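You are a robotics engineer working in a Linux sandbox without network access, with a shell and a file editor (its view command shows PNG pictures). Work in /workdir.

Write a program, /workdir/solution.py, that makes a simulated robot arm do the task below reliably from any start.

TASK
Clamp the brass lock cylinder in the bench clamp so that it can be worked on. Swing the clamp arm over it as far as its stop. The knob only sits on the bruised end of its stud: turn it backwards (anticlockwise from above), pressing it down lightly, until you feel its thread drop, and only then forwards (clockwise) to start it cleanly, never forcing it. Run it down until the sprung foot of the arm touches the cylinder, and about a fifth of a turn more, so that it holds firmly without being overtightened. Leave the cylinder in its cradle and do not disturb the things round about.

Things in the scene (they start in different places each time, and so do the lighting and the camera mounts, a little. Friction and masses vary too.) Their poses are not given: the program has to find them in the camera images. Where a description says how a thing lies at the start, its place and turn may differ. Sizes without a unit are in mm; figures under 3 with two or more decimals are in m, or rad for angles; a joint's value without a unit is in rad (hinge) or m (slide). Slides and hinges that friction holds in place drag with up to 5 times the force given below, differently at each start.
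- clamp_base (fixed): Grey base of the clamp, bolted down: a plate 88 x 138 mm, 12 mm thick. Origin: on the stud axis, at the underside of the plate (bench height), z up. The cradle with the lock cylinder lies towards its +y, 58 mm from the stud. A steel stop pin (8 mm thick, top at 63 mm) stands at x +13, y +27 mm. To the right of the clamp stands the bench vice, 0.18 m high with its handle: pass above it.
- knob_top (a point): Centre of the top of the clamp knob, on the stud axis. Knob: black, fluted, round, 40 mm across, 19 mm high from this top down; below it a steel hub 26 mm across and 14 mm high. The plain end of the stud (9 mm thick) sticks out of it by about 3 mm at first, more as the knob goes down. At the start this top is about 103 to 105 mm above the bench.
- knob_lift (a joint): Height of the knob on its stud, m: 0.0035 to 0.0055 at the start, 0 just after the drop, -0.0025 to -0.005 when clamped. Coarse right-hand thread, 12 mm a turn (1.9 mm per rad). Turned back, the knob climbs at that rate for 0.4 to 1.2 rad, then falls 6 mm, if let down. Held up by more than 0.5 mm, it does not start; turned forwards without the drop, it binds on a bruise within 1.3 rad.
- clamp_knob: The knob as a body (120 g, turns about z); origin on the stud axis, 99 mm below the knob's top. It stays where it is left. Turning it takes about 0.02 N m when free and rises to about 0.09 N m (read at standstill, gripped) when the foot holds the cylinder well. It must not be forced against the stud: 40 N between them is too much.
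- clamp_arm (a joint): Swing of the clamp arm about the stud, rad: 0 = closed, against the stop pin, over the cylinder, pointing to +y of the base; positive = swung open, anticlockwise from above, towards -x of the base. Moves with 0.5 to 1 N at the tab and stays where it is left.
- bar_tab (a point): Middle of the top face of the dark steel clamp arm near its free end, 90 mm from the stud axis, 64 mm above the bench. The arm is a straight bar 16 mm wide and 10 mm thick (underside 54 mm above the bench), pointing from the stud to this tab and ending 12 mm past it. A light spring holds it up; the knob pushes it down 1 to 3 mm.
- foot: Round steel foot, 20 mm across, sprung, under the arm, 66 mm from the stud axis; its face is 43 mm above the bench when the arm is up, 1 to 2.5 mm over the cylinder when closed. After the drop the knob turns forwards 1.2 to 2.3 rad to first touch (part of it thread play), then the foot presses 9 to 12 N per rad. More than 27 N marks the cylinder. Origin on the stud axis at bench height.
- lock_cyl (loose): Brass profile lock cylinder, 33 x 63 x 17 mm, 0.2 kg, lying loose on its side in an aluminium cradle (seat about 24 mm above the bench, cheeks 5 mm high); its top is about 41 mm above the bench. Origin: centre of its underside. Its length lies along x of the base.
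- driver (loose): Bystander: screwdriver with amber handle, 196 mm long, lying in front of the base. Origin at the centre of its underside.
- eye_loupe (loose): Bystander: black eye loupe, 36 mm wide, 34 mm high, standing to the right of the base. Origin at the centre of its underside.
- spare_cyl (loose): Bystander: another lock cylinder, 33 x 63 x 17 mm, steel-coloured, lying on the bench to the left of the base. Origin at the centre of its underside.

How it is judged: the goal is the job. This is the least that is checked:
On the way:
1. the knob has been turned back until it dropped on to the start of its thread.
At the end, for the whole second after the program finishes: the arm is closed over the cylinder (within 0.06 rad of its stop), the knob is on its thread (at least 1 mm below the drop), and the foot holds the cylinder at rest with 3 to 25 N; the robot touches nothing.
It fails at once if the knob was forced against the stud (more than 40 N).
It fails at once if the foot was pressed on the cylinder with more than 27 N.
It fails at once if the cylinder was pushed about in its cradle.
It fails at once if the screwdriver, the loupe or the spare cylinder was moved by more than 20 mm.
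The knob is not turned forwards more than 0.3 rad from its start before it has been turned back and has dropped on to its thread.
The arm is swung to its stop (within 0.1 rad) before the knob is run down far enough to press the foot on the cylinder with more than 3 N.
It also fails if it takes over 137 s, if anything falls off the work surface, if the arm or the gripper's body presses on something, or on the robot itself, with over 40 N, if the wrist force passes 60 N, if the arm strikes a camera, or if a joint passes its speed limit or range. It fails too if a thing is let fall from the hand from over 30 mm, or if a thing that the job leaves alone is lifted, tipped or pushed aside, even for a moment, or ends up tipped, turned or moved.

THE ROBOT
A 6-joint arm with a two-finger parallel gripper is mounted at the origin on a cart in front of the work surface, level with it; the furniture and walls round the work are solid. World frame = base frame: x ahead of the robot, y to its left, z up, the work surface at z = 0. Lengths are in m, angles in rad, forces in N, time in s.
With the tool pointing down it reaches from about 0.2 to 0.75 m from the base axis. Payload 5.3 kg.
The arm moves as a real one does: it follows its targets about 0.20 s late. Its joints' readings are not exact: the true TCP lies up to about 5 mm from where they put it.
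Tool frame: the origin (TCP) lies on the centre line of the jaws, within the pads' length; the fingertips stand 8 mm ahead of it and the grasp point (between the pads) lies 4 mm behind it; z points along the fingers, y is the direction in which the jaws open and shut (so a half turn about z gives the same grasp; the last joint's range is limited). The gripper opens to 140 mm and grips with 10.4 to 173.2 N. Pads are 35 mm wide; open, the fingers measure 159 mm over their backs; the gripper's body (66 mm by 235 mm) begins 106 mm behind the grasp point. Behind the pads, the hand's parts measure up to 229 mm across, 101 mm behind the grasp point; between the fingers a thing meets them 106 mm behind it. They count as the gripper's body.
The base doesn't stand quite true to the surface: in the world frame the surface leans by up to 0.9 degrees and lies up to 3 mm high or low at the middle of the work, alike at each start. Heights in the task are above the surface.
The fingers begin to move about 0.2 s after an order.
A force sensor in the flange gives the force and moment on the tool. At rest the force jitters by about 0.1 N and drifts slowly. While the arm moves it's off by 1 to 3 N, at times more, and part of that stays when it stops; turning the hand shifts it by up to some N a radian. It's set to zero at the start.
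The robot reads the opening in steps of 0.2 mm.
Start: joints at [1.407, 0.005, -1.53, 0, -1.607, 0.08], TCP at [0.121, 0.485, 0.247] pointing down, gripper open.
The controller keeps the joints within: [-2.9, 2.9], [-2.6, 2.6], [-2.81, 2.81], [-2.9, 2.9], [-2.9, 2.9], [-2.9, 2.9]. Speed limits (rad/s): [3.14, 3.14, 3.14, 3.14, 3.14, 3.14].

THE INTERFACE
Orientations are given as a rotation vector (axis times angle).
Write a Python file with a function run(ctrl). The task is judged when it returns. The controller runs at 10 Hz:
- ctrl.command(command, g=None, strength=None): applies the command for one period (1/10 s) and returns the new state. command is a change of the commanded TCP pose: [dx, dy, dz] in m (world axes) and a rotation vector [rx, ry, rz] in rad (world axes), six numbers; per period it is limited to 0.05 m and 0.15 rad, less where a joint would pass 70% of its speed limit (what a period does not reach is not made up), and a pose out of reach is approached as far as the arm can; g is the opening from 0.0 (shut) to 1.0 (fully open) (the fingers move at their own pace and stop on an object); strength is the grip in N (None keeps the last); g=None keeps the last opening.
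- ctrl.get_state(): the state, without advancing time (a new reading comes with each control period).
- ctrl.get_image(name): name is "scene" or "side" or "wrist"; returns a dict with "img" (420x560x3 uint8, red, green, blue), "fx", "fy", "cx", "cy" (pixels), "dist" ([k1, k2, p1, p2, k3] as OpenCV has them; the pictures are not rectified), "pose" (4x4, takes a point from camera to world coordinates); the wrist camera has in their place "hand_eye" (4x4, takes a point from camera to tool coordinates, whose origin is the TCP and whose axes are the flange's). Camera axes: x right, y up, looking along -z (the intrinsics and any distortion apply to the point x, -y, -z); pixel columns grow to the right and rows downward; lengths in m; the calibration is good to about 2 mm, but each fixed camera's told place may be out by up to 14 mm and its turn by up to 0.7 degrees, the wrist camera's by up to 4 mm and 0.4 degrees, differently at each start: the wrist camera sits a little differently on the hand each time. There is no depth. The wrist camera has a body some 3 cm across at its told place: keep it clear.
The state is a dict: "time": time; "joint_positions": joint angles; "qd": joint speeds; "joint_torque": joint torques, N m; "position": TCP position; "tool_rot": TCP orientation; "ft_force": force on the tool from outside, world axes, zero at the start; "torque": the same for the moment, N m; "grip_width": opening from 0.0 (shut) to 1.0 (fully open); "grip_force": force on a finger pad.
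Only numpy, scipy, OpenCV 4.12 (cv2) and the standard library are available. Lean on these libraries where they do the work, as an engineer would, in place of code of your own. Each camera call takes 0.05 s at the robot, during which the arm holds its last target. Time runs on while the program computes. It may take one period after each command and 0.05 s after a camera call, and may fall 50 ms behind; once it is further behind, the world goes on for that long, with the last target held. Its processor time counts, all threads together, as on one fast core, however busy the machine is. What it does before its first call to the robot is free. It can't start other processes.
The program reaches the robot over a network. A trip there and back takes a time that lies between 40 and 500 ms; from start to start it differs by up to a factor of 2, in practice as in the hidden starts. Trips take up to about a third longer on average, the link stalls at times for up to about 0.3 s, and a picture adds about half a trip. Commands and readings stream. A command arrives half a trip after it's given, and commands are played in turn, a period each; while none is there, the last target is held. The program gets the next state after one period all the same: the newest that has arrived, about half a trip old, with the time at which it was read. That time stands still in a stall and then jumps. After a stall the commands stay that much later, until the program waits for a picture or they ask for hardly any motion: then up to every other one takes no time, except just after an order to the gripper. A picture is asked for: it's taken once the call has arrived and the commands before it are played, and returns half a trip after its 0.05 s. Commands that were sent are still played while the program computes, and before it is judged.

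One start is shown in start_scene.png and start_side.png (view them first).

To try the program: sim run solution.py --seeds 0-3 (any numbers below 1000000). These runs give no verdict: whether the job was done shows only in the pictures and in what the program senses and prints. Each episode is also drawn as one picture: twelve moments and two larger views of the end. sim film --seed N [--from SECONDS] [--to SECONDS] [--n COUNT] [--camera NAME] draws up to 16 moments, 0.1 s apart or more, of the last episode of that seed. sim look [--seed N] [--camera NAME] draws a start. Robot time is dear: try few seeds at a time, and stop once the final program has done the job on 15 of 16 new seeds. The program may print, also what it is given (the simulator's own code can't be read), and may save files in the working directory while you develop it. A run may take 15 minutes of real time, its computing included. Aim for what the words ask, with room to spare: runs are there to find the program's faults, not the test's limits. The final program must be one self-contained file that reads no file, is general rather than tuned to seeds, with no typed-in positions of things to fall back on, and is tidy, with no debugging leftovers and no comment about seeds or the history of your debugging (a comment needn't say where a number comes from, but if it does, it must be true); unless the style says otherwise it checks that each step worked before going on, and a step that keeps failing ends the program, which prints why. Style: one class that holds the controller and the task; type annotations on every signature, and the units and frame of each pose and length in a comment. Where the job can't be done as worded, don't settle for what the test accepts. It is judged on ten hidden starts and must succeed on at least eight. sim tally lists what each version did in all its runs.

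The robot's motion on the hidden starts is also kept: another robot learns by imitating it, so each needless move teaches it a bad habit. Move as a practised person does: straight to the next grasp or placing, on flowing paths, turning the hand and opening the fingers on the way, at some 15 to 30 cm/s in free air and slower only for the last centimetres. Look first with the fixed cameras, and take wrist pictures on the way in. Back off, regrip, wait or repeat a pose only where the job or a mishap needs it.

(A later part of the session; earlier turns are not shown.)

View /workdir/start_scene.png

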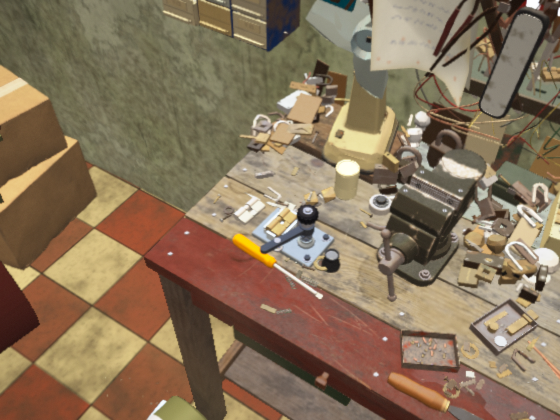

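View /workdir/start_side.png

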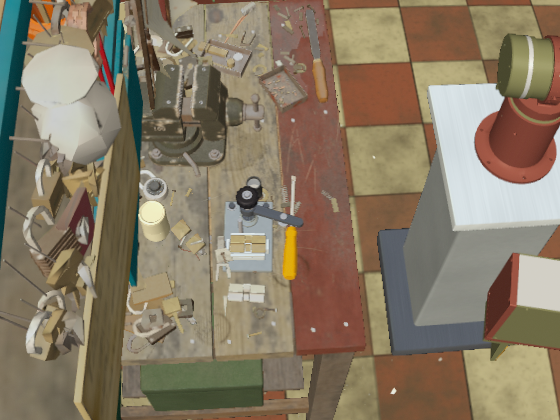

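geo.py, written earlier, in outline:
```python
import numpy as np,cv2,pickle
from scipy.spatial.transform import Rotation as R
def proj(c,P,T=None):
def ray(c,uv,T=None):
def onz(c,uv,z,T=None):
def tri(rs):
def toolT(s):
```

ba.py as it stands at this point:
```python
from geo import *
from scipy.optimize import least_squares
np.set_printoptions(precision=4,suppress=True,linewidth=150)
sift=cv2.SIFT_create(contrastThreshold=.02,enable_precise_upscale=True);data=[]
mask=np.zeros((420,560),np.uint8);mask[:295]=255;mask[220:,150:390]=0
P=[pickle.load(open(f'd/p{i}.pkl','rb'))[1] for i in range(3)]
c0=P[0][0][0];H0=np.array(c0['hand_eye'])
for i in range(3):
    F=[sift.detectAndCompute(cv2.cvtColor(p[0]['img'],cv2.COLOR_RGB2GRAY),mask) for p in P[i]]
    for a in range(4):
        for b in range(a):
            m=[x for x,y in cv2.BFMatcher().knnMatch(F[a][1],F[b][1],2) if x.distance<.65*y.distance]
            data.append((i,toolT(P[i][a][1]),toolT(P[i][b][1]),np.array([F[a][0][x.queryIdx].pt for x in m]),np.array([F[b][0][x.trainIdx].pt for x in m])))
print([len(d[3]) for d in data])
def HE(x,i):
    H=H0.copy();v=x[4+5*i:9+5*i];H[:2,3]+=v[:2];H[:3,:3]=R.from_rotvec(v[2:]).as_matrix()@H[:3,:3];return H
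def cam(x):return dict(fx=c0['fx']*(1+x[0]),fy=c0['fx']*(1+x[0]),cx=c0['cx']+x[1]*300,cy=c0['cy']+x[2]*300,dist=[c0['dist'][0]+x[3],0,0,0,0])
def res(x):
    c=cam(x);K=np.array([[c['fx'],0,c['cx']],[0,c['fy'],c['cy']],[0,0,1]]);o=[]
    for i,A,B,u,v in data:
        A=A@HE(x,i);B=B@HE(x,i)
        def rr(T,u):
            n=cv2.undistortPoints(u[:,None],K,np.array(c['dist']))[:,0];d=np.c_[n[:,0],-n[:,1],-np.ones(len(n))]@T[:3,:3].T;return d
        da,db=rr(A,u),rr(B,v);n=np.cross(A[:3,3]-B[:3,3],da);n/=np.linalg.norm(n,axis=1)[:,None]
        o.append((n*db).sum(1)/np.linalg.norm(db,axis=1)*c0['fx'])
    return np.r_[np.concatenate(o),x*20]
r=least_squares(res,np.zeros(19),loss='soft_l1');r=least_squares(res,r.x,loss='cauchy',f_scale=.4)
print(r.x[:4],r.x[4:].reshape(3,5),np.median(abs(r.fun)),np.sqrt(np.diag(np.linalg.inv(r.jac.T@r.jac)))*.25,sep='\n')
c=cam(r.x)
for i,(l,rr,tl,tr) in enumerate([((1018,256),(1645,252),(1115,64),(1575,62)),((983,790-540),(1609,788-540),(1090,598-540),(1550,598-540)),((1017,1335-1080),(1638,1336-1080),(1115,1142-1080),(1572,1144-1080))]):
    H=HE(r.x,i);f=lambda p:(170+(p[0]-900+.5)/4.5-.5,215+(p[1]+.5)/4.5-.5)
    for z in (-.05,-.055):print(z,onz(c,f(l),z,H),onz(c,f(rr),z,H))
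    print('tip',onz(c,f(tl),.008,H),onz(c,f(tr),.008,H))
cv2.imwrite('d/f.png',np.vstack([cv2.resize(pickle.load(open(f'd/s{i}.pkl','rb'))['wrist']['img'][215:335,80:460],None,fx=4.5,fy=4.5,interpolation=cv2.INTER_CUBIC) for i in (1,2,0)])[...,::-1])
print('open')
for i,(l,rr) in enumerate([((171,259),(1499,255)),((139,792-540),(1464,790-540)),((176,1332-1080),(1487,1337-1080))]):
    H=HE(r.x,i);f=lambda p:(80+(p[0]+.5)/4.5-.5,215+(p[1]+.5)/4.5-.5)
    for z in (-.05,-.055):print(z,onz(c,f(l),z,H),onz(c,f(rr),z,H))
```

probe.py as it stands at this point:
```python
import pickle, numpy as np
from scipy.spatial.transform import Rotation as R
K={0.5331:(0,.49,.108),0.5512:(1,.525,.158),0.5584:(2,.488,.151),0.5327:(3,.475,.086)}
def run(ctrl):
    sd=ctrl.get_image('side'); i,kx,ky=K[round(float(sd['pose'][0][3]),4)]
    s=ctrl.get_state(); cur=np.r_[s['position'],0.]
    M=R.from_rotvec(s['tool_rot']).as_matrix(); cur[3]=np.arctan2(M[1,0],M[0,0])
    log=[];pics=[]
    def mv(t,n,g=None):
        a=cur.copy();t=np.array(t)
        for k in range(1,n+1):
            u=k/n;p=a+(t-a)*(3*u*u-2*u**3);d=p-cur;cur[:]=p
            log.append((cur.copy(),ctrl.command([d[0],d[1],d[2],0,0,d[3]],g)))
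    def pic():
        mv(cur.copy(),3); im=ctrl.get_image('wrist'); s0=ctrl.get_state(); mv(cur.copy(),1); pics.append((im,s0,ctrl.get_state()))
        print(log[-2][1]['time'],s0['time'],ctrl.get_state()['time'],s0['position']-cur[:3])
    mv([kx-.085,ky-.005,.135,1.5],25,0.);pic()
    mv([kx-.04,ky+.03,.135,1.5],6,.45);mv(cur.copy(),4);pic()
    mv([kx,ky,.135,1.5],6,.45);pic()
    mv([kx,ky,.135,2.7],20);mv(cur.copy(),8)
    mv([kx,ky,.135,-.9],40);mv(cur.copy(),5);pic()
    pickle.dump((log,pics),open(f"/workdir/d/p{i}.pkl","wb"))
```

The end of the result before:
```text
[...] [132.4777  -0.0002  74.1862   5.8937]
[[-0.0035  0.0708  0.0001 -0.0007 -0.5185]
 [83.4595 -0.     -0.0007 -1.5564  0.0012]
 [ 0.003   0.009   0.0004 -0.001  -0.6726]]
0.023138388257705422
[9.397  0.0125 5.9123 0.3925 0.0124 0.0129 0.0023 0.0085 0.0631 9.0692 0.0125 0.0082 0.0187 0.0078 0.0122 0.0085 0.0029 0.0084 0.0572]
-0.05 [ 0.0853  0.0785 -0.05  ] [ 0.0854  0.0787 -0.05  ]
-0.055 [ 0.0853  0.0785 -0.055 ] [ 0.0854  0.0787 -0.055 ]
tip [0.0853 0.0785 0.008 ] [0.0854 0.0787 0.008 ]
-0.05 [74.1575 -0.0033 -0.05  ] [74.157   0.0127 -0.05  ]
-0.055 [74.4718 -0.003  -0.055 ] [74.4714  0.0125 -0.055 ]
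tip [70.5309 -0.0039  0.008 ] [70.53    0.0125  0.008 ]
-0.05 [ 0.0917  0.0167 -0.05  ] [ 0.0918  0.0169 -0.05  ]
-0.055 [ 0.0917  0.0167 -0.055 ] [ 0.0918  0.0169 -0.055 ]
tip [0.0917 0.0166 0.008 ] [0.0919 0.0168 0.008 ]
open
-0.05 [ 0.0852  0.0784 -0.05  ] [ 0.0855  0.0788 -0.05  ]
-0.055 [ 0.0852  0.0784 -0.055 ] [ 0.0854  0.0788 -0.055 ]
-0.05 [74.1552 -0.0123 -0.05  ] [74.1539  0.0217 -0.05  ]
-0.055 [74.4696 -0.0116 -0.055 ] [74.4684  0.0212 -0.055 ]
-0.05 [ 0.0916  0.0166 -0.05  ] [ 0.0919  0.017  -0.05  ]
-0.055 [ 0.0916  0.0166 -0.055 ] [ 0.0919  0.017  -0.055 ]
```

```bash
cd /workdir; sed -i "s/axis=1)\*c0\['fx'\])/axis=1)*c['fx'])/; s/loss='soft_l1')/loss='cauchy',f_scale=2,bounds=(-.03,.03))/; s/f_scale=.4)/f_scale=.4,bounds=(-.03,.03))/" ba.py; python3 ba.py
```

```text
[174, 160, 262, 65, 65, 58, 228, 204, 280, 74, 77, 70, 255, 233, 334, 73, 70, 87]
[-0.03   -0.03   -0.0027  0.0001]
[[-0.0016 -0.0139 -0.0099  0.0083 -0.0018]
 [-0.0028 -0.0095 -0.006   0.0095 -0.0021]
 [-0.0017 -0.0119  0.0001  0.0087 -0.0063]]
0.1533295132496764
[0.0195 0.0023 0.0057 0.0006 0.002  0.0008 0.0005 0.0055 0.0003 0.002  0.0008 0.0005 0.0055 0.0003 0.002  0.0008 0.0004 0.0055 0.0003]
-0.05 [ 0.01   -0.0429 -0.05  ] [ 0.0102  0.0303 -0.05  ]
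-0.055 [ 0.0126 -0.0417 -0.055 ] [ 0.0128  0.0291 -0.055 ]
tip [ 0.0129 -0.0402  0.008 ] [0.0131 0.0316 0.008 ]
-0.05 [ 0.0097 -0.0431 -0.05  ] [ 0.0099  0.0299 -0.05  ]
-0.055 [ 0.0123 -0.0417 -0.055 ] [ 0.0124  0.0288 -0.055 ]
tip [ 0.0129 -0.0404  0.008 ] [0.0129 0.0313 0.008 ]
-0.05 [ 0.0098 -0.0423 -0.05  ] [ 0.0101  0.0303 -0.05  ]
-0.055 [ 0.0124 -0.041  -0.055 ] [ 0.0127  0.0292 -0.055 ]
tip [ 0.013 -0.04   0.008] [0.0131 0.0314 0.008 ]
open
-0.05 [ 0.0098 -0.0837 -0.05  ] [ 0.0097  0.0714 -0.05  ]
-0.055 [ 0.0124 -0.0811 -0.055 ] [ 0.0123  0.0688 -0.055 ]
-0.05 [ 0.0095 -0.0836 -0.05  ] [ 0.0096  0.0709 -0.05  ]
-0.055 [ 0.0121 -0.0808 -0.055 ] [ 0.0121  0.0685 -0.055 ]
-0.05 [ 0.0099 -0.0826 -0.05  ] [ 0.0102  0.0705 -0.05  ]
-0.055 [ 0.0125 -0.08   -0.055 ] [ 0.0128  0.068  -0.055 ]
```

```bash
cd /workdir; python3 - <<'E'
s=open('ba.py').read()
a=s.index("        da,db=");b=s.index("    return np.r_[np.conc")
s=s[:a]+"""        da=rr(A,u);pl=x[19+3*i:22+3*i];n=np.array([pl[0],pl[1],1.]);p0=np.array([.5,.13,pl[2]])
        X=A[:3,3]+da*(((p0-A[:3,3])@n)/(da@n))[:,None]
        o.append((proj(c,X,B)-v).ravel())
"""+s[b:]
s=s.replace("np.zeros(19)","np.zeros(28)").replace("r.x[4:].reshape(3,5)","r.x[4:19].reshape(3,5),r.x[19:].reshape(3,3)")
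open('ba.py','w').write(s)
E
python3 ba.py
```

```text
[174, 160, 262, 65, 65, 58, 228, 204, 280, 74, 77, 70, 255, 233, 334, 73, 70, 87]
[ 0.0036 -0.03    0.0069 -0.0005]
[[ 0.0021 -0.0143 -0.0106 -0.003  -0.0017]
 [ 0.0016 -0.0096 -0.0064 -0.0031 -0.0015]
 [ 0.0036 -0.0122 -0.001  -0.0065 -0.0052]]
[[ 0.0208  0.0079 -0.005 ]
 [ 0.0139  0.006  -0.0061]
 [ 0.0189  0.0101 -0.0052]]
0.3870913251842012
[0.0096 0.0014 0.0031 0.0003 0.0011 0.0004 0.0003 0.0028 0.0003 0.0011 0.0005 0.0004 0.0027 0.0002 0.0011 0.0004 0.0004 0.0028 0.0003 0.0011 0.0009
 0.0033 0.001  0.001  0.0033 0.001  0.0009 0.0033]
-0.05 [ 0.0145 -0.0419 -0.05  ] [ 0.0147  0.029  -0.05  ]
-0.055 [ 0.0171 -0.0407 -0.055 ] [ 0.0173  0.0278 -0.055 ]
tip [ 0.0167 -0.0392  0.008 ] [0.0168 0.0303 0.008 ]
-0.05 [ 0.0147 -0.0418 -0.05  ] [ 0.0148  0.0288 -0.05  ]
-0.055 [ 0.0172 -0.0405 -0.055 ] [ 0.0173  0.0278 -0.055 ]
tip [ 0.0171 -0.0392  0.008 ] [0.017  0.0302 0.008 ]
-0.05 [ 0.0151 -0.0413 -0.05  ] [ 0.0153  0.0291 -0.05  ]
-0.055 [ 0.0177 -0.04   -0.055 ] [ 0.0178  0.0279 -0.055 ]
tip [ 0.0173 -0.039   0.008 ] [0.0173 0.0301 0.008 ]
open
-0.05 [ 0.0143 -0.0814 -0.05  ] [ 0.0142  0.0688 -0.05  ]
-0.055 [ 0.0169 -0.0789 -0.055 ] [ 0.0168  0.0662 -0.055 ]
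-0.05 [ 0.0145 -0.081  -0.05  ] [ 0.0145  0.0685 -0.05  ]
-0.055 [ 0.0171 -0.0784 -0.055 ] [ 0.017   0.0662 -0.055 ]
-0.05 [ 0.0153 -0.0804 -0.05  ] [ 0.0153  0.0681 -0.05  ]
-0.055 [ 0.0179 -0.0778 -0.055 ] [ 0.0179  0.0656 -0.055 ]
```

```bash
cd /workdir; python3 - <<'E'
s=open('ba.py').read()
s=s.replace("        A=A@HE(x,i);","        A=A.copy();B=B.copy();E=R.from_rotvec(x[28+3*i:31+3*i]*[1,1,0]).as_matrix();A[:3,:3]=E@A[:3,:3];B[:3,:3]=E@B[:3,:3]\n        A=A@HE(x,i);")
s=s.replace("np.zeros(28)","np.zeros(37)").replace("r.x[19:].reshape(3,3)","r.x[19:].reshape(6,3)")
open('ba.py','w').write(s)
E
python3 ba.py
```

```text
[174, 160, 262, 65, 65, 58, 228, 204, 280, 74, 77, 70, 255, 233, 334, 73, 70, 87]
[ 0.0038 -0.03    0.0003  0.0003]
[[ 0.0033 -0.0132 -0.0082 -0.0012 -0.0015]
 [ 0.0031 -0.0087 -0.0039 -0.0019 -0.0012]
 [ 0.0043 -0.0112  0.0015 -0.0034 -0.0044]]
[[ 0.0107  0.0111 -0.0036]
 [ 0.0038  0.0128 -0.0048]
 [ 0.0087  0.0226 -0.0038]
 [-0.0035 -0.0096 -0.    ]
 [-0.007  -0.0104 -0.    ]
 [-0.0144 -0.0094  0.    ]]
0.375496739591199
[0.0096 0.0018 0.0031 0.0005 0.0011 0.0006 0.0004 0.0028 0.0003 0.0011 0.0006 0.0005 0.0028 0.0003 0.0011 0.0006 0.0004 0.0028 0.0003 0.0016 0.0015
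 0.0032 0.0017 0.0018 0.0033 0.0016 0.0016 0.0032 0.0016 0.0012 0.0125 0.0019 0.0013 0.0125 0.0017 0.0012 0.0125]
-0.05 [ 0.0149 -0.0413 -0.05  ] [ 0.0152  0.0296 -0.05  ]
-0.055 [ 0.0175 -0.0401 -0.055 ] [ 0.0178  0.0285 -0.055 ]
tip [ 0.0168 -0.0387  0.008 ] [0.017  0.0308 0.008 ]
-0.05 [ 0.0152 -0.0413 -0.05  ] [ 0.0154  0.0294 -0.05  ]
-0.055 [ 0.0178 -0.04   -0.055 ] [ 0.018   0.0284 -0.055 ]
tip [ 0.0174 -0.0388  0.008 ] [0.0173 0.0307 0.008 ]
-0.05 [ 0.0153 -0.0407 -0.05  ] [ 0.0155  0.0297 -0.05  ]
-0.055 [ 0.0179 -0.0394 -0.055 ] [ 0.0181  0.0286 -0.055 ]
tip [ 0.0174 -0.0385  0.008 ] [0.0174 0.0306 0.008 ]
open
-0.05 [ 0.0147 -0.0809 -0.05  ] [ 0.0147  0.0694 -0.05  ]
-0.055 [ 0.0173 -0.0783 -0.055 ] [ 0.0173  0.0669 -0.055 ]
-0.05 [ 0.015  -0.0806 -0.05  ] [ 0.0151  0.0691 -0.05  ]
-0.055 [ 0.0176 -0.078  -0.055 ] [ 0.0177  0.0668 -0.055 ]
-0.05 [ 0.0155 -0.0798 -0.05  ] [ 0.0156  0.0686 -0.05  ]
-0.055 [ 0.0181 -0.0773 -0.055 ] [ 0.0182  0.0662 -0.055 ]
```

```bash
cd /workdir; cat > vis.py <<'E'
"""Clamp a lock cylinder: swing the clamp arm shut, start the knob on its thread, run it down.

Lengths are in m, angles in rad, forces in N, moments in N m, times in s. Frames:
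  world  the robot's base frame
  tool   origin at the TCP, z along the fingers, y the way the jaws move
  base   the clamp's: origin on the stud axis at bench height, z up, y towards the cradle
"""
from collections.abc import Callable
from typing import Any

import cv2
import numpy as np
from scipy.ndimage import maximum_filter
from scipy.optimize import least_squares
from scipy.spatial.transform import Rotation

Array = np.ndarray
View = dict[str, Any]  # a picture with its intrinsics and "pose" (4x4, camera to world, m)

# The clamp's state is one vector: base origin (world, m), lean of the stud about world x
# and y, turn of the base about the stud and swing of the arm (rad), knob top (base z, m).
ORIGIN, LEAN, TURN, SWING, TOP = slice(0, 3), slice(3, 5), 5, 6, 7

# The clamp (base frame, m).
KNOB_TOP = 0.104
WASHER_RADIUS = 0.0085  # the bright ring in the knob's top
PLATE_X, PLATE_Y, PLATE_TOP = (-0.044, 0.044), (-0.036, 0.102), 0.012
BAR_HALF_WIDTH, BAR_TOP = 0.008, 0.064
CAP_CENTRE, CAP_RADIUS = (0.0, 0.066, 0.066), 0.0062  # bright head of the foot, arm closed
PIN_CENTRE, PIN_RADIUS = (0.013, 0.027, 0.063), 0.004

# The pads (tool frame, m).
JAW_SPAN = 0.140
PAD_HALF_WIDTH, PAD_THICKNESS, PAD_BACK = 0.0172, 0.003, -0.054


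def about_z(angle: float) -> Array:
    """Rotation matrix for a turn about z (rad)."""
    return Rotation.from_rotvec([0.0, 0.0, angle]).as_matrix()


def lean_matrix(lean: Array) -> Array:
    """Rotation matrix for a small lean about world x and y (rad)."""
    return Rotation.from_rotvec([*lean, 0.0]).as_matrix()


def to_world(clamp: Array, points: Array) -> Array:
    """Points of the base frame (m) in the world frame (m)."""
    return points @ (lean_matrix(clamp[LEAN]) @ about_z(clamp[TURN])).T + clamp[ORIGIN]


def grid(xs: Any, ys: Any, z: float) -> Array:
    """All points (x, y, z), shaped (len(ys), len(xs), 3), in the caller's frame (m)."""
    x, y = np.meshgrid(xs, ys)
    return np.stack([x, y, np.full(x.shape, z)], axis=-1)


def project(view: View, points: Array) -> Array:
    """Pixels (column, row) of points (m) in the frame that the view's pose leads to."""
    local = (points - view["pose"][:3, 3]) @ view["pose"][:3, :3]
    plane = local[..., :2] / local[..., 2:] * [-1.0, 1.0]
    r2 = np.sum(plane**2, axis=-1, keepdims=True)
    k1, k2, _, _, k3 = view["dist"]
    plane = plane * (1.0 + r2 * (k1 + r2 * (k2 + r2 * k3)))
    return plane * [view["fx"], view["fy"]] + [view["cx"], view["cy"]]


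def sample(image: Array, pixels: Array) -> Array:
    """The image's values at an (m, n, 2) array of pixels."""
    return cv2.remap(image, pixels.astype(np.float32), None, cv2.INTER_LINEAR,
                     borderMode=cv2.BORDER_REPLICATE)


def line_edge(start: Any, end: Any, outward: Any, count: int) -> Array:
    """A straight edge as (count, 2, 3): points on it and points just outside it (m)."""
    points = np.linspace(start, end, count)
    return np.stack([points, points + 0.001 * np.asarray(outward)], axis=1)


def circle_edge(centre: Any, radius: float, count: int) -> Array:
    """A level circle as (count, 2, 3): points on it and points just outside it (m)."""
    angles = np.linspace(0.0, 2 * np.pi, count, endpoint=False)
    spokes = np.stack([np.cos(angles), np.sin(angles), np.zeros(count)], axis=1)
    return np.stack([radius * spokes, (radius + 0.001) * spokes], axis=1) + centre


def clamp_edges(clamp: Array) -> Array:
    """The clamp's clear edges as seen from above (world, m)."""
    (x0, x1), (y0, y1), z = PLATE_X, PLATE_Y, PLATE_TOP
    fixed = [line_edge((x, y0 + 0.004, z), (x, y1 - 0.004, z), (np.sign(x), 0, 0), 30)
             for x in PLATE_X]
    fixed += [line_edge((x0 + 0.004, y, z), (x1 - 0.004, y, z), (0, np.sign(y), 0), 20)
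              for y in PLATE_Y]
    fixed += [circle_edge(PIN_CENTRE, PIN_RADIUS, 10),
              circle_edge((0.0, 0.0, clamp[TOP]), WASHER_RADIUS, 36)]
    arm = [line_edge((x, 0.035, BAR_TOP), (x, 0.092, BAR_TOP), (np.sign(x), 0, 0), 10)
           for x in (-BAR_HALF_WIDTH, BAR_HALF_WIDTH)]
    arm.append(circle_edge(CAP_CENTRE, CAP_RADIUS, 24))
    swung = np.concatenate(arm) @ about_z(clamp[SWING]).T
    return to_world(clamp, np.concatenate([*fixed, swung]))


def pad_edges(opening: float) -> Array:
    """Where the yellow pads meet the dark fingers (tool, m), at a jaw opening (m)."""
    edges = []
    for side in (-1.0, 1.0):
        x, y, outward = PAD_HALF_WIDTH, side * (opening / 2 + PAD_THICKNESS), (0, side, 0)
        edges.append(line_edge((x, y, -0.006), (x, y, PAD_BACK + 0.006), outward, 16))
        edges.append(line_edge((x - 0.004, y, PAD_BACK), (-0.004, y, PAD_BACK), outward, 16))
    return np.concatenate(edges)


def find_edges(view: View, edges: Array, reach: float) -> tuple[Array, Array]:
    """The strongest step within reach (pixels) of each edge point, and the search direction.

    In a one-channel picture only steps that darken outwards count.
    """
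    pixels = project(view, edges)
    across = pixels[:, 1] - pixels[:, 0]
    across /= np.linalg.norm(across, axis=1, keepdims=True)
    offsets = np.arange(-reach, reach + 0.05, 0.1)
    lines = pixels[:, :1] + offsets[:, None] * across[:, None]
    image = cv2.GaussianBlur(view["img"].astype(np.float32), (0, 0), 0.6)
    step = sample(image, lines - 0.7 * across[:, None]) - sample(image, lines + 0.7 * across[:, None])
    strength = step if step.ndim == 2 else np.linalg.norm(step, axis=2)
    strength = cv2.GaussianBlur(strength, (21, 1), 4.0) * (1.0 - 0.3 * (offsets / reach) ** 2)
    return lines[np.arange(len(lines)), strength.argmax(axis=1)], across


def fit_edges(views: list[View], model: Callable[[Array], list[Array]], guess: Array,
              spread: Array, reaches: tuple[float, ...]) -> tuple[Array, float]:
    """Fit a model, which gives the edges for each view, to the pictures.

    spread is how far each parameter may be from its guess. Returns the parameters and the
    share of edge points that were found within a pixel of the model.
    """
    def misfit(values: Array) -> Array:
        gaps = [np.sum((project(view, edges[:, 0]) - pixels) * across, axis=1)
                for view, edges, (pixels, across) in zip(views, model(values), found)]
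        return np.concatenate([*gaps, (values - guess) / spread])

    best = guess
    for reach in reaches:
        found = [find_edges(view, edges, reach) for view, edges in zip(views, model(best))]
        best = least_squares(misfit, best, x_scale=spread, loss="cauchy",
                             f_scale=reach / 4, max_nfev=8).x
    return best, float(np.mean(np.abs(misfit(best)[:-len(best)]) < 1.0))


def search_clamp(view: View, centre: Any, half_size: float) -> tuple[Array, float]:
    """Look for the clamp in a square (world x and y, m). Returns its state and a score.

    Dark rings with a bright middle are candidates for the knob; the right one has the
    grey plate, the brass cylinder and the dark arm with its bright cap round it.
    """
    rgb = view["img"].astype(np.float32)
    light = np.log(rgb.mean(axis=2) + 20.0)
    warmth = (rgb[..., 0] - rgb[..., 2]) / (rgb[..., 0] + rgb[..., 2] + 20.0)

    cell = 0.0015
    span = np.arange(-half_size, half_size, cell)
    places = grid(centre[0] + span, centre[1] + span, KNOB_TOP)
    radius = np.linalg.norm(grid(*[np.arange(-12, 13) * cell] * 2, 0.0), axis=2)
    middle, ring = radius < 0.007, (radius > 0.011) & (radius < 0.018)
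    response = cv2.filter2D(sample(light, project(view, places)), -1,
                            middle / middle.sum() - ring / ring.sum())
    peaks = np.flatnonzero(response == maximum_filter(response, 11))
    peaks = peaks[np.argsort(-response.flat[peaks])[:8]]

    angles = np.arange(-np.pi, np.pi, 0.03)
    turns = Rotation.from_rotvec(np.outer(angles, [0.0, 0.0, 1.0])).as_matrix()

    def round_stud(image: Array, origin: Array, xs: Any, ys: Any, z: float) -> Array:
        """Mean of the image over a patch (base, m), for each turn about origin (world, m)."""
        patch = grid(xs, ys, z).reshape(-1, 3) @ turns.transpose(0, 2, 1)
        return sample(image, project(view, origin + patch)).mean(axis=1)

    results = []
    for peak in peaks:
        origin = places.reshape(-1, 3)[peak] * [1.0, 1.0, 0.0]
        brass = round_stud(warmth, origin, (-0.026, -0.014, 0.014, 0.026), (0.048, 0.058, 0.068), 0.039)
        plate = (round_stud(warmth, origin, np.linspace(-0.038, 0.038, 8), (0.096,), PLATE_TOP)
                 + round_stud(warmth, origin, (-0.038, 0.038), np.linspace(-0.03, 0.03, 5), PLATE_TOP)) / 2
        bar = ((-0.004, 0.004), (0.036, 0.044, 0.052, 0.080, 0.088, 0.095), BAR_TOP)
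        arm = (round_stud(light, origin, (-0.002, 0.002), (0.064, 0.068), CAP_CENTRE[2])
               - round_stud(light, origin, *bar) - 3.0 * round_stud(np.abs(warmth), origin, *bar))
        turn = angles[np.argmax(brass - plate)]
        swing = (angles[np.argmax(arm)] - turn + np.pi) % (2 * np.pi) - np.pi
        score = response.flat[peak] + 4.0 * np.max(brass - plate) + np.max(arm)
        results.append((np.r_[origin, 0.0, 0.0, turn, swing, KNOB_TOP], float(score)))
    return max(results, key=lambda result: result[1])


def true_hand_eye(picture: View, opening: float) -> tuple[Array, float]:
    """The wrist camera's pose (4x4, camera to tool, m), corrected by where it sees the pads."""
    rgb = picture["img"].astype(np.float32)
    pose = np.array(picture["hand_eye"], dtype=float)
    view = {**picture, "img": rgb[..., 0] - rgb[..., 2], "pose": pose}
    pads = pad_edges(opening)
    shift, support = fit_edges([view], lambda shift: [pads - shift], np.zeros(3),
                               np.full(3, 0.004), (14.0, 8.0, 4.0, 2.5))
    pose[:3, 3] += shift
    return pose, support
E
cat > tv.py <<'E'
from vis import *
import geo,pickle,time
np.set_printoptions(precision=4,suppress=True,linewidth=150)
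for i in (1,2,0,3):
    D=pickle.load(open(f'd/s{i}.pkl','rb'))
    for n in('scene','side'):
        t=time.time();print(i,n,*search_clamp(D[n],(.45,0),.33),time.time()-t)
    H,s=true_hand_eye(D['wrist'],.14);print(H[:3,3]-D['wrist']['hand_eye'][:3,3],s)
rows=[]
for i in range(3):
    P=pickle.load(open(f'd/p{i}.pkl','rb'))[1];row=[];V=[]
    for c,s,_ in P:
        H,sp=true_hand_eye(c,s['grip_width']*.14);print('he',H[:3,3]-c['hand_eye'][:3,3],sp)
    for c,s,_ in P:
        v={**c,'pose':geo.toolT(s)@H};V.append(v);t=time.time()
        g,sc=search_clamp(v,(.5,.13),.08)
        f,sp=fit_edges([v],lambda x:[clamp_edges(x)],g,np.array([.01,.01,.01,.02,.02,.1,.1,.001]),(7,4,2.5,2))
        print(i,g[[0,1,5,6]],round(sc,2),f,round(sp,2),to_world(f,np.array([0,0,f[7]])),round(time.time()-t,2))
        if len(V)==1:f0=f
        u=project(v,clamp_edges(f)[:,0]);o=np.clip(u.mean(0).astype(int)-110,0,None);im=cv2.resize(c['img'][o[1]:o[1]+220,o[0]:o[0]+220],None,fx=3,fy=3,interpolation=cv2.INTER_CUBIC)
        for p in (u-o+.5)*3-.5:cv2.circle(im,tuple(np.round(p).astype(int).tolist()),1,(255,0,255),-1)
        row.append(im)
    f,sp=fit_edges(V[:3],lambda x:[clamp_edges(x)]*3,f0,np.array([.01,.01,.01,.02,.02,.1,.1,.001]),(4,2.5,2));print('all',f,sp,to_world(f,np.array([0,0,f[7]])))
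    rows.append(np.hstack([row[0],row[2],row[3]]))
cv2.imwrite('d/m.png',np.vstack(rows)[...,::-1])
E
python3 tv.py
```

View /workdir/d/m.png

```text
1 scene [ 0.5295  0.15    0.      0.      0.     -0.0516  1.08    0.104 ] 2.1830673217773438 0.04944777488708496
1 side [ 0.525   0.168   0.      0.      0.     -0.0816  1.14    0.104 ] 2.39957857131958 0.035405874252319336
[-0.0003 -0.0014  0.0012] 0.75
2 scene [0.4905 0.1515 0.     0.     0.     0.2484 0.93   0.104 ] 2.485102653503418 0.03612184524536133
2 side [0.4875 0.1515 0.     0.     0.     0.1884 1.05   0.104 ] 2.2780184745788574 0.03730511665344238
[-0.0001  0.0024  0.0006] 0.546875
0 scene [ 0.477   0.102   0.      0.      0.     -0.1416  1.17    0.104 ] 2.5025794506073 0.03688335418701172
0 side [ 0.5055  0.1155  0.      0.      0.     -0.2316  1.26    0.104 ] 2.3705034255981445 0.036651611328125
[ 0.0001 -0.001  -0.0005] 0.75
3 scene [0.4725 0.09   0.     0.     0.     0.0684 0.96   0.104 ] 2.5495665073394775 0.03643608093261719
3 side [0.48   0.0855 0.     0.     0.     0.0984 0.87   0.104 ] 2.143895387649536 0.03680300712585449
[-0.0002 -0.0003  0.0017] 0.5
he [ 0.0002 -0.0012 -0.0077] 0.765625
he [-0.0002 -0.0015  0.001 ] 0.5
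he [-0.0002 -0.0015  0.0009] 0.5
he [-0.0002 -0.0015  0.0009] 0.5
0 [ 0.5235  0.1505 -0.1116  1.14  ] 2.56 [ 0.5279  0.147  -0.0133 -0.0159  0.0143 -0.1045  1.1296  0.109 ] 0.85 [0.5295 0.1488 0.0957] 0.09
0 [ 0.525   0.152  -0.0816  1.11  ] 2.55 [ 0.5269  0.1463 -0.0109 -0.029   0.0079 -0.1057  1.1375  0.1101] 0.84 [0.5278 0.1495 0.0991] 0.09
0 [ 0.5265  0.1505 -0.1116  1.17  ] 2.68 [ 0.5262  0.1468 -0.0111 -0.0288  0.015  -0.1103  1.1437  0.1149] 0.92 [0.528  0.1501 0.1037] 0.08
0 [0.537  0.209  1.6884 1.5732] 2.17 [ 0.5379  0.219  -0.0244  0.0016  0.0211  1.7024  1.5381  0.1156] 0.53 [0.5403 0.2188 0.0912] 0.09
all [ 0.5268  0.1466 -0.0102 -0.0233  0.0145 -0.1054  1.1322  0.1083] 0.8315789473684211 [0.5284 0.1491 0.098 ]
he [ 0.0003  0.0025 -0.0011] 0.59375
he [-0.0001  0.0024  0.0007] 0.5
he [-0.0001  0.0024  0.0006] 0.5
he [-0.0001  0.0024  0.0006] 0.5
1 [0.486  0.1535 0.2184 1.05  ] 2.07 [ 0.4866  0.1466 -0.0117 -0.0345  0.0146  0.1961  1.0515  0.1097] 0.87 [0.4882 0.1504 0.0979] 0.08
1 [0.4875 0.155  1.5684 1.6932] 2.35 [ 0.4894  0.157  -0.0026  0.0086 -0.0105  1.6612  1.6219  0.1114] 0.6 [0.4882 0.1561 0.1088] 0.09
1 [ 0.522   0.089   1.3584 -0.72  ] 2.28 [ 0.5242  0.096   0.0084  0.1047 -0.0135  1.2936 -0.7099  0.0925] 0.61 [0.523  0.0863 0.1004] 0.09
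1 [0.4905 0.1535 1.4184 1.8732] 1.82 [ 0.493   0.1543  0.0115  0.0223 -0.0419  1.5176  1.749   0.0951] 0.62 [0.489  0.1521 0.1065] 0.09
all [ 0.4857  0.1471 -0.0094 -0.0307  0.02    0.2041  1.0368  0.1079] 0.7631578947368421 [0.4879 0.1505 0.0984]
he [ 0.0004 -0.0009 -0.0021] 0.640625
he [ 0.0002 -0.0009 -0.0005] 0.5
he [ 0.0002 -0.0009 -0.0006] 0.5
he [ 0.0001 -0.0009 -0.0003] 0.5
2 [ 0.483   0.0935 -0.2316  1.26  ] 2.47 [ 0.4838  0.0855 -0.0111 -0.0161  0.0204 -0.2521  1.249   0.107 ] 0.86 [0.4859 0.0872 0.0958] 0.08
2 [ 0.4605  0.1175  1.1184 -1.2   ] 1.57 [ 0.4611  0.1181 -0.0018 -0.0057 -0.0178  1.1136 -1.1898  0.1117] 0.63 [0.4591 0.1188 0.1098] 0.09
2 [ 0.4845  0.0935  1.2084 -1.86  ] 2.63 [ 0.4885  0.0962  0.0047 -0.0012 -0.0268  1.2198 -1.9231  0.1057] 0.59 [0.4856 0.0963 0.1103] 0.09
2 [ 0.4845  0.0935 -0.2616  1.29  ] 2.51 [ 0.478   0.094  -0.0104 -0.0143  0.024  -0.2491  1.2423  0.1042] 0.87 [0.4805 0.0954 0.0937] 0.07
all [ 0.4827  0.0858 -0.0088 -0.0248  0.0232 -0.2494  1.2409  0.1068] 0.7736842105263158 [0.4851 0.0884 0.0979]
```

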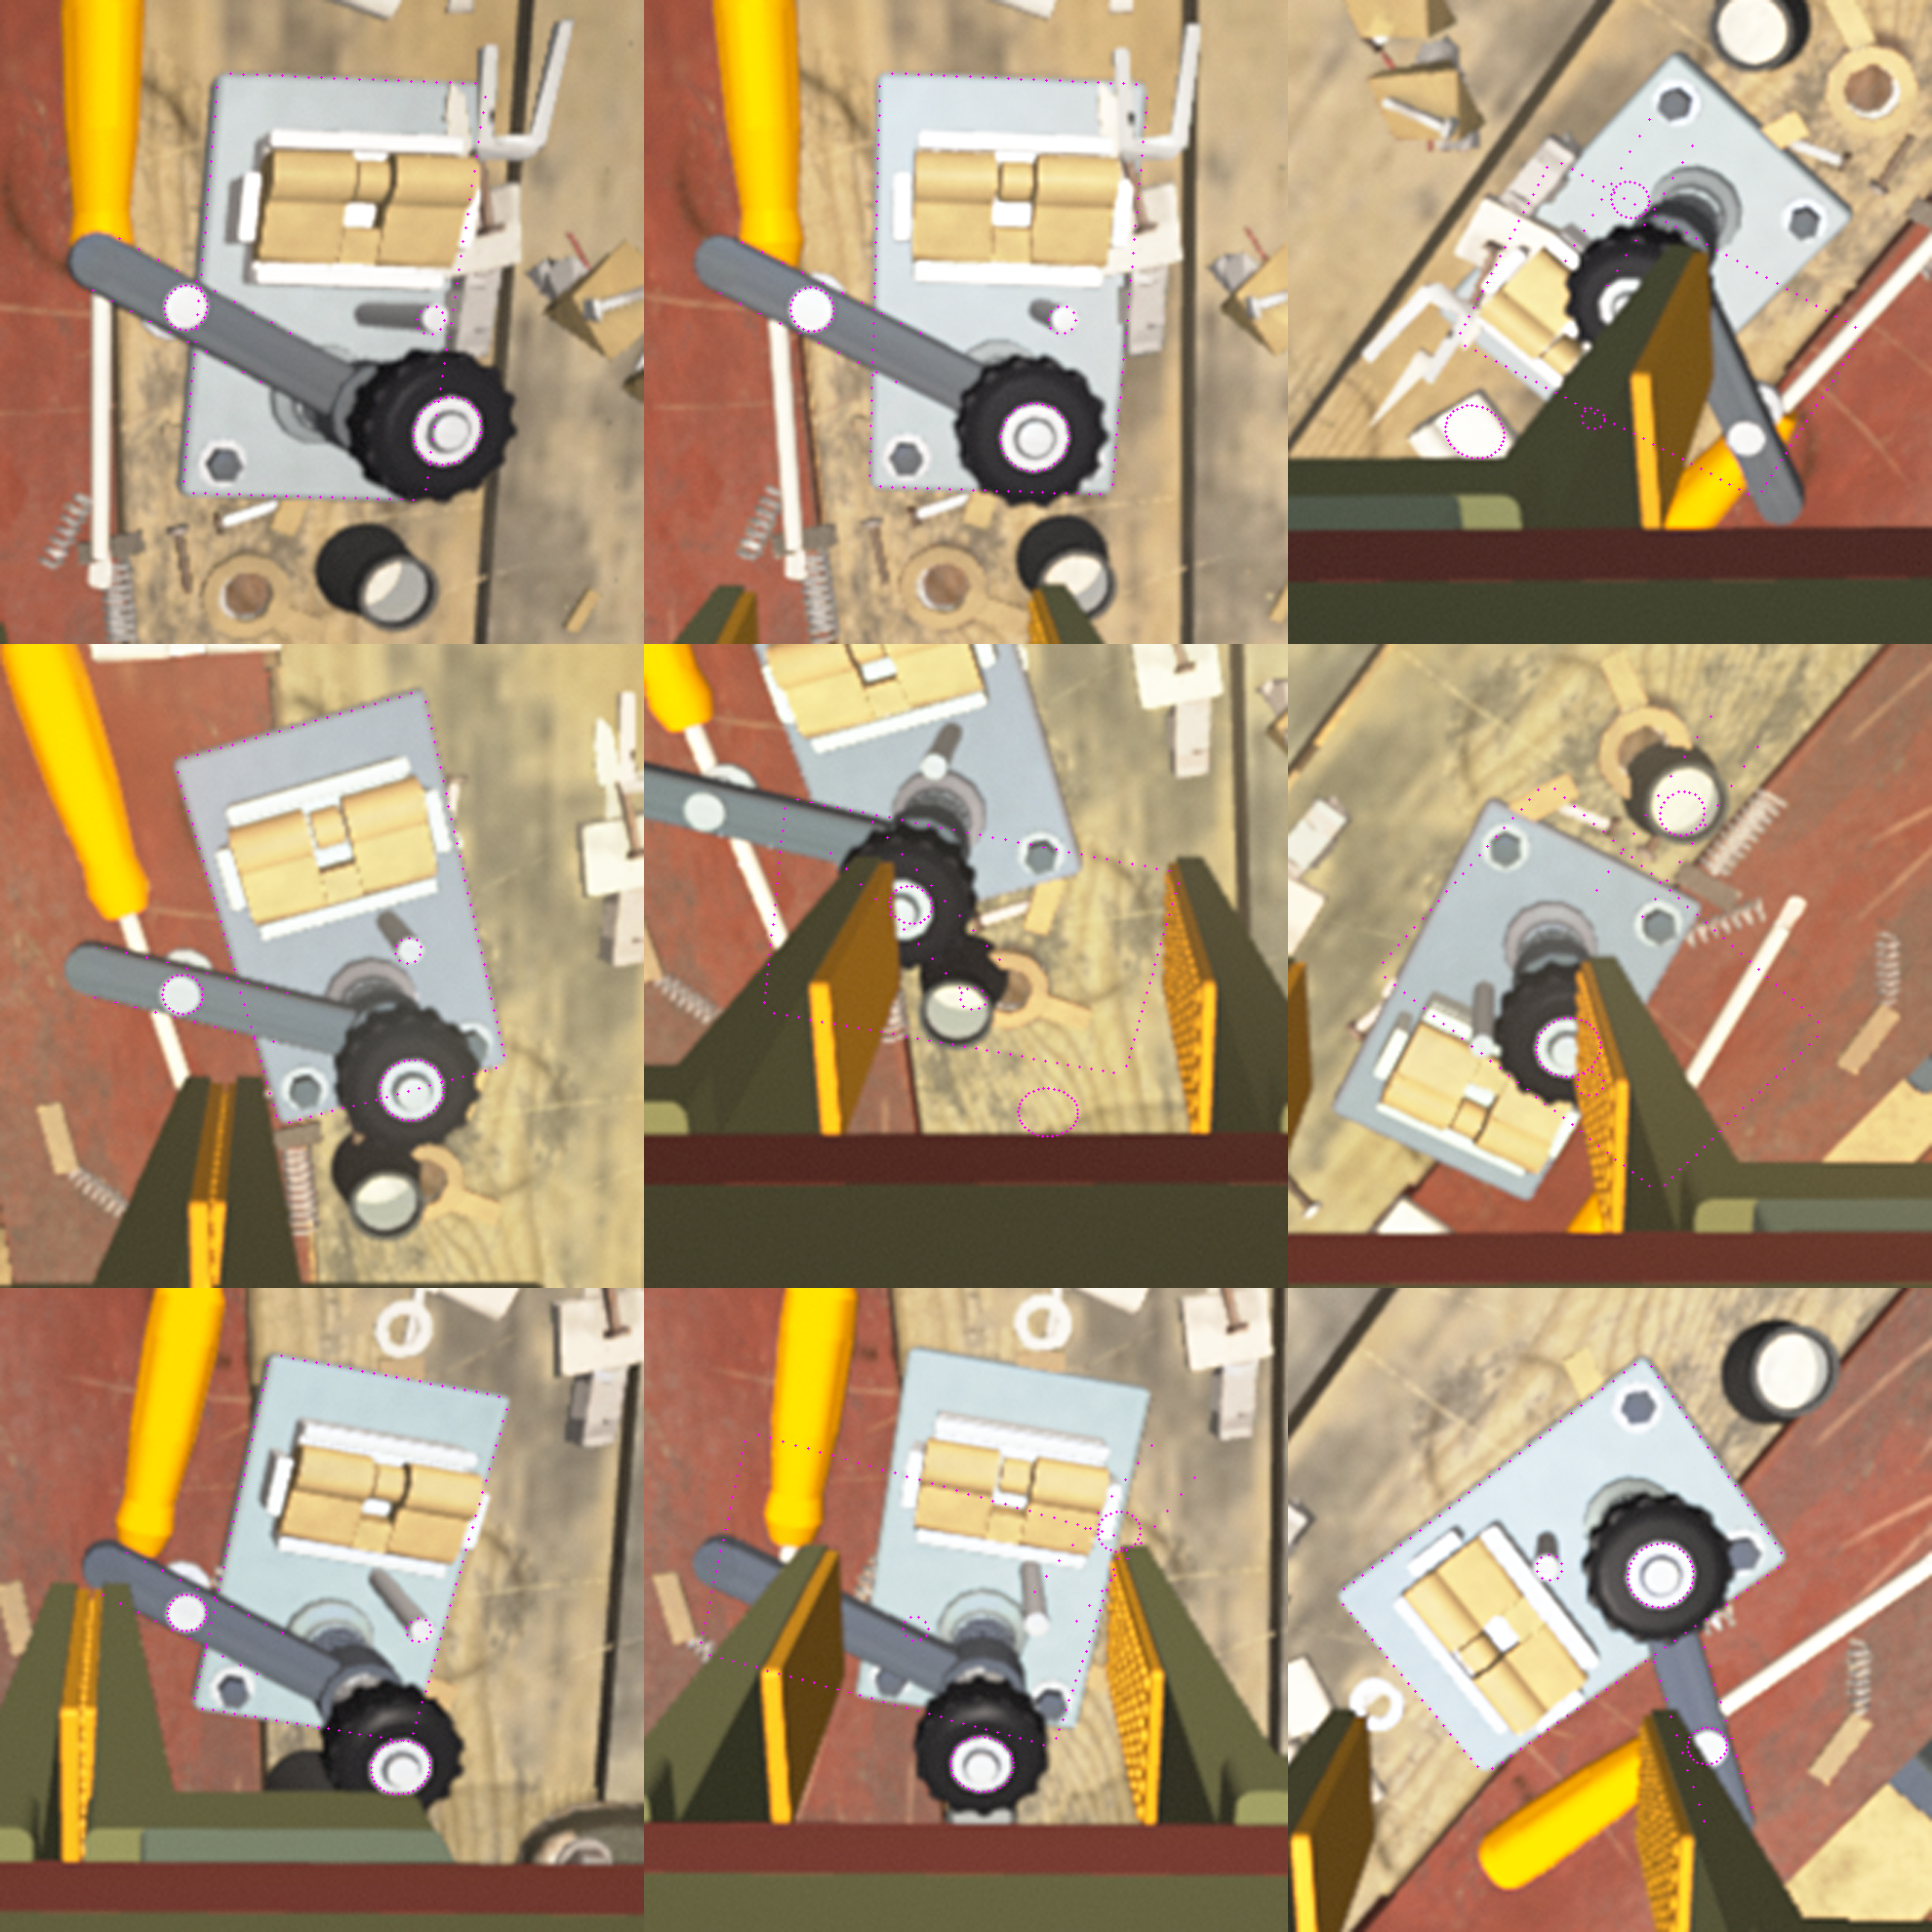

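```bash
cd /workdir; python3 - <<'E'
s=open('vis.py').read()
def between(a,b,new):
    global s
    i=s.index(a);j=s.index(b,i);s=s[:i]+new+s[j:]
between("def line_edge","def find_edges",'''def line_edge(start: Any, end: Any, count: int) -> Array:
    """A straight edge as (count, 2, 3): points on it, each with one a little further on (m)."""
    points = np.linspace(start, end, count)
    return np.stack([points, points + 0.01 * (points[-1] - points[0])], axis=1)


def circle_edge(centre: Any, radius: float, count: int) -> Array:
    """A level circle as (count, 2, 3): points on it, each with one a little further on (m)."""
    angles = np.linspace(0.0, 2 * np.pi, count, endpoint=False)[:, None] + [0.0, 0.01]
    return centre + radius * np.stack([np.cos(angles), np.sin(angles), 0.0 * angles], axis=2)


def clamp_edges(clamp: Array) -> Array:
    """The clamp's clear edges as seen from above (world, m)."""
    (x0, x1), (y0, y1), z = PLATE_X, PLATE_Y, PLATE_TOP
    fixed = [line_edge((x, y0 + 0.004, z), (x, y1 - 0.004, z), 30) for x in PLATE_X]
    fixed += [line_edge((x0 + 0.004, y, z), (x1 - 0.004, y, z), 20) for y in PLATE_Y]
    fixed += [circle_edge(PIN_CENTRE, PIN_RADIUS, 10),
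              circle_edge((0.0, 0.0, clamp[TOP]), WASHER_RADIUS, 36)]
    arm = [line_edge((x, 0.035, BAR_TOP), (x, 0.092, BAR_TOP), 10)
           for x in (-BAR_HALF_WIDTH, BAR_HALF_WIDTH)]
    arm.append(circle_edge(CAP_CENTRE, CAP_RADIUS, 24))
    swung = np.concatenate(arm) @ about_z(clamp[SWING]).T
    return to_world(clamp, np.concatenate([*fixed, swung]))


def pad_edges(opening: float) -> Array:
    """Where the yellow pads meet the dark fingers (tool, m), at a jaw opening (m)."""
    edges = []
    for side in (-1, 1):
        x, y = PAD_HALF_WIDTH, side * (opening / 2 + PAD_THICKNESS)
        flank = [(x, y, -0.006), (x, y, PAD_BACK + 0.006)]
        back = [(x - 0.004, y, PAD_BACK), (-0.004, y, PAD_BACK)]
        edges += [line_edge(*ends[::side], 16) for ends in (flank, back)]
    return np.concatenate(edges)


''')
s=s.replace("across = pixels[:, 1] - pixels[:, 0]\n","across = (pixels[:, 1] - pixels[:, 0])[:, ::-1] * [1.0, -1.0]\n")
s=s.replace("darken outwards count","darken towards the edge's left count")
between("    def misfit","def search_clamp",'''    def gaps(values: Array) -> Array:
        return np.concatenate([
            np.sum((project(view, edges[:, 0]) - pixels) * across, axis=1)
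            for view, edges, (pixels, across) in zip(views, model(values), found)])

    def misfit(values: Array) -> Array:
        return np.r_[np.arctan(gaps(values) / (reach / 3)), (values - guess) / spread]

    best = guess
    for reach in reaches:
        found = [find_edges(view, edges, reach) for view, edges in zip(views, model(best))]
        best = least_squares(misfit, best, x_scale=spread, max_nfev=10).x
    return best, float(np.mean(np.abs(gaps(best)) < 1.0))


''')
s=s.replace("centre: Any, half_size: float) -> tuple[Array, float]:","centre: Any, half_size: float, about: float,\n                 leeway: float) -> tuple[Array, float]:")
s=s.replace('''(world x and y, m). Returns its state and a score.

    Dark rings with a bright middle are candidates for the knob; the right one has the
    grey plate, the brass cylinder and the dark arm with its bright cap round it.''','''(world x and y, m), turned by about +- leeway (rad).

    Dark rings with a bright middle are candidates for the knob; the right one has the
    grey plate, the brass cylinder and the dark arm with its bright cap round it.
    Returns the clamp's state and a score.''')
s=s.replace("    angles = np.arange(-np.pi, np.pi, 0.03)\n","    angles = about + np.arange(-np.pi, np.pi, 0.03)\n")
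between("        turn = angles[np.argmax","    return max(results",'''        base = np.where(np.abs(angles - about) <= leeway, 4.0 * (brass - plate), -np.inf)
        turn = angles[base.argmax()]
        swings = wrap(angles - turn)
        arm = np.where((swings > -0.2) & (swings < 2.0), arm, -np.inf)
        score = float(response.flat[peak] + base.max() + arm.max())
        results.append((np.r_[origin, 0.0, 0.0, turn, swings[arm.argmax()], KNOB_TOP], score))
''')
s=s.replace("def about_z",'''def wrap(angle: Any) -> Any:
    """The same angle (rad) between -pi and pi."""
    return (angle + np.pi) % (2 * np.pi) - np.pi


def about_z''')
open('vis.py','w').write(s)
t=open('tv.py').read()
t=t.replace("(.45,0),.33)","(.45,0),.33,0,np.pi)").replace("(.5,.13),.08)","[(.527,.159),(.489,.151),(.49,.108)][i],.04,0,.5)").replace("rows=[]","rows=[];ALL=[]")
t=t.replace("    rows.append(","    ALL.append((V,f))\n    rows.append(")
t+='''
import vis
def model(x):
    vis.CAP_CENTRE=(0,.066,x[0]);vis.CAP_RADIUS=x[1];vis.WASHER_RADIUS=x[2];vis.PLATE_Y=(x[3],x[4]);vis.PLATE_X=(-x[5],x[5]);vis.PLATE_TOP=x[6];vis.BAR_HALF_WIDTH=x[7]
    return sum([[clamp_edges(x[8+8*i:16+8*i])]*3 for i in range(3)],[])
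f,sp=fit_edges(sum([a[0][:3] for a in ALL],[]),model,np.r_[.066,.0062,.0085,-.036,.102,.044,.012,.008,np.concatenate([a[1] for a in ALL])],np.r_[[.005]*8,[.01,.01,.01,.05,.05,.1,.1,.005]*3],(4,2.5,2,2))
print(f.reshape(-1,8),sp)
'''
open('tv.py','w').write(t)
E
python3 tv.py
```

```text
1 scene [ 0.5295  0.15    0.      0.      0.     -0.0516  1.08    0.104 ] 2.1830673217773438 0.043302059173583984
1 side [ 0.525   0.168   0.      0.      0.     -0.0816  1.14    0.104 ] 2.39957857131958 0.033083200454711914
[ 0.0036 -0.0014  0.0012] 1.0
2 scene [0.4905 0.1515 0.     0.     0.     0.2484 0.93   0.104 ] 2.485102653503418 0.03348231315612793
2 side [0.4875 0.1515 0.     0.     0.     0.1884 1.05   0.104 ] 2.2780184745788574 0.03432059288024902
[0.0031 0.0024 0.0008] 1.0
0 scene [ 0.477   0.102   0.      0.      0.     -0.1416  1.17    0.104 ] 2.5025794506073 0.03268289566040039
0 side [ 0.5055  0.1155  0.      0.      0.     -0.2316  1.26    0.104 ] 2.3705034255981445 0.034101247787475586
[ 0.0043 -0.0009 -0.0005] 1.0
3 scene [0.4725 0.09   0.     0.     0.     0.0684 0.96   0.104 ] 2.5495665073394775 0.033722639083862305
3 side [0.48   0.0855 0.     0.     0.     0.0984 0.87   0.104 ] 2.143895387649536 0.03458380699157715
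[ 0.0013 -0.0003  0.0019] 1.0
he [ 0.0069 -0.0011 -0.005 ] 0.9375
he [ 0.0038 -0.0015  0.0013] 1.0
he [ 0.0038 -0.0015  0.0012] 1.0
he [ 0.0037 -0.0015  0.0013] 1.0
0 [ 0.5245  0.155  -0.0516  1.11  ] 2.5 [ 0.5277  0.1509 -0.0126 -0.0154  0.0237 -0.1048  1.1326  0.1068] 0.86 [0.5303 0.1525 0.0941] 0.1
0 [ 0.526   0.1565 -0.0516  1.11  ] 2.47 [ 0.5268  0.15   -0.0072 -0.0337  0.0106 -0.1039  1.1279  0.1062] 0.84 [0.5279 0.1536 0.099 ] 0.11
0 [ 0.5275  0.155  -0.0516  1.11  ] 2.62 [ 0.5266  0.1507 -0.0111 -0.0166  0.024  -0.1084  1.1333  0.106 ] 0.85 [0.5291 0.1524 0.0949] 0.1
0 [0.532  0.1475 0.1884 0.87  ] 1.62 [ 0.5277  0.1446  0.0002 -0.0399  0.0203  0.0742  0.9271  0.1043] 0.65 [0.5298 0.1487 0.1044] 0.1
all [ 0.5271  0.1505 -0.0101 -0.0237  0.0151 -0.1054  1.1316  0.1077] 0.8263157894736842 [0.5287 0.153  0.0975]
he [ 0.0065  0.0029 -0.0041] 0.859375
he [0.0032 0.0023 0.0011] 1.0
he [0.0032 0.0023 0.001 ] 1.0
he [0.0033 0.0024 0.0009] 1.0
1 [0.4865 0.1575 0.2484 1.02  ] 2.01 [ 0.4868  0.1502 -0.0116 -0.0225  0.0193  0.1969  1.0398  0.1059] 0.84 [0.4888 0.1526 0.0943] 0.11
1 [0.488  0.159  0.2484 0.24  ] 1.44 [ 0.4856  0.1498 -0.0134 -0.0095  0.0171  0.2035  0.3034  0.1056] 0.81 [0.4874 0.1508 0.0921] 0.1
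1 [0.491  0.156  0.1884 1.05  ] 1.99 [ 0.4852  0.1506 -0.0112 -0.0124  0.0193  0.2007  1.0381  0.1045] 0.82 [0.4872 0.1519 0.0932] 0.1
1 [0.4925 0.15   0.4884 0.06  ] 1.14 [ 0.4911  0.1516 -0.0006  0.0115 -0.008   0.5227 -0.0161  0.1041] 0.58 [0.4903 0.1504 0.1035] 0.1
all [ 0.486   0.1506 -0.0095 -0.0281  0.0199  0.2032  1.0364  0.1071] 0.7719298245614035 [0.4881 0.1536 0.0975]
he [ 0.0089 -0.0005 -0.0041] 0.859375
he [ 0.0045 -0.001  -0.0001] 1.0
he [ 0.0045 -0.001  -0.0002] 1.0
he [ 0.0045 -0.0009  0.0001] 1.0
2 [ 0.483   0.098  -0.2316  1.26  ] 2.46 [ 0.4839  0.0901 -0.0111 -0.0123  0.0221 -0.2512  1.244   0.1059] 0.87 [0.4862 0.0914 0.0949] 0.1
2 [ 0.4875  0.1115 -0.2316  1.44  ] 0.8 [ 0.4866  0.1022 -0.0132  0.01    0.0283 -0.2393  1.4247  0.1028] 0.71 [0.4895 0.1012 0.0896] 0.1
2 [ 0.486   0.098  -0.2316  0.45  ] 2.04 [ 0.4827  0.0902 -0.0115 -0.0055  0.0211 -0.248   0.3952  0.1056] 0.84 [0.4849 0.0908 0.0941] 0.11
2 [ 0.4875  0.0905 -0.2616  1.29  ] 2.47 [ 0.4808  0.0905 -0.0108 -0.0142  0.0239 -0.2487  1.2412  0.1043] 0.87 [0.4833 0.092  0.0934] 0.1
all [ 0.4829  0.0902 -0.0095 -0.0209  0.0241 -0.2491  1.2419  0.1064] 0.7824561403508772 [0.4855 0.0924 0.0968]
[[ 0.0695  0.006   0.0086 -0.0366  0.0995  0.043   0.0128  0.0085]
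 [ 0.5263  0.1526 -0.01   -0.0036  0.0227 -0.1027  1.1354  0.1075]
 [ 0.4861  0.153  -0.0074 -0.0055  0.0202  0.2028  1.0256  0.1049]
 [ 0.4831  0.0935 -0.0066 -0.007   0.0183 -0.2475  1.2348  0.1062]] 0.8573099415204678
```

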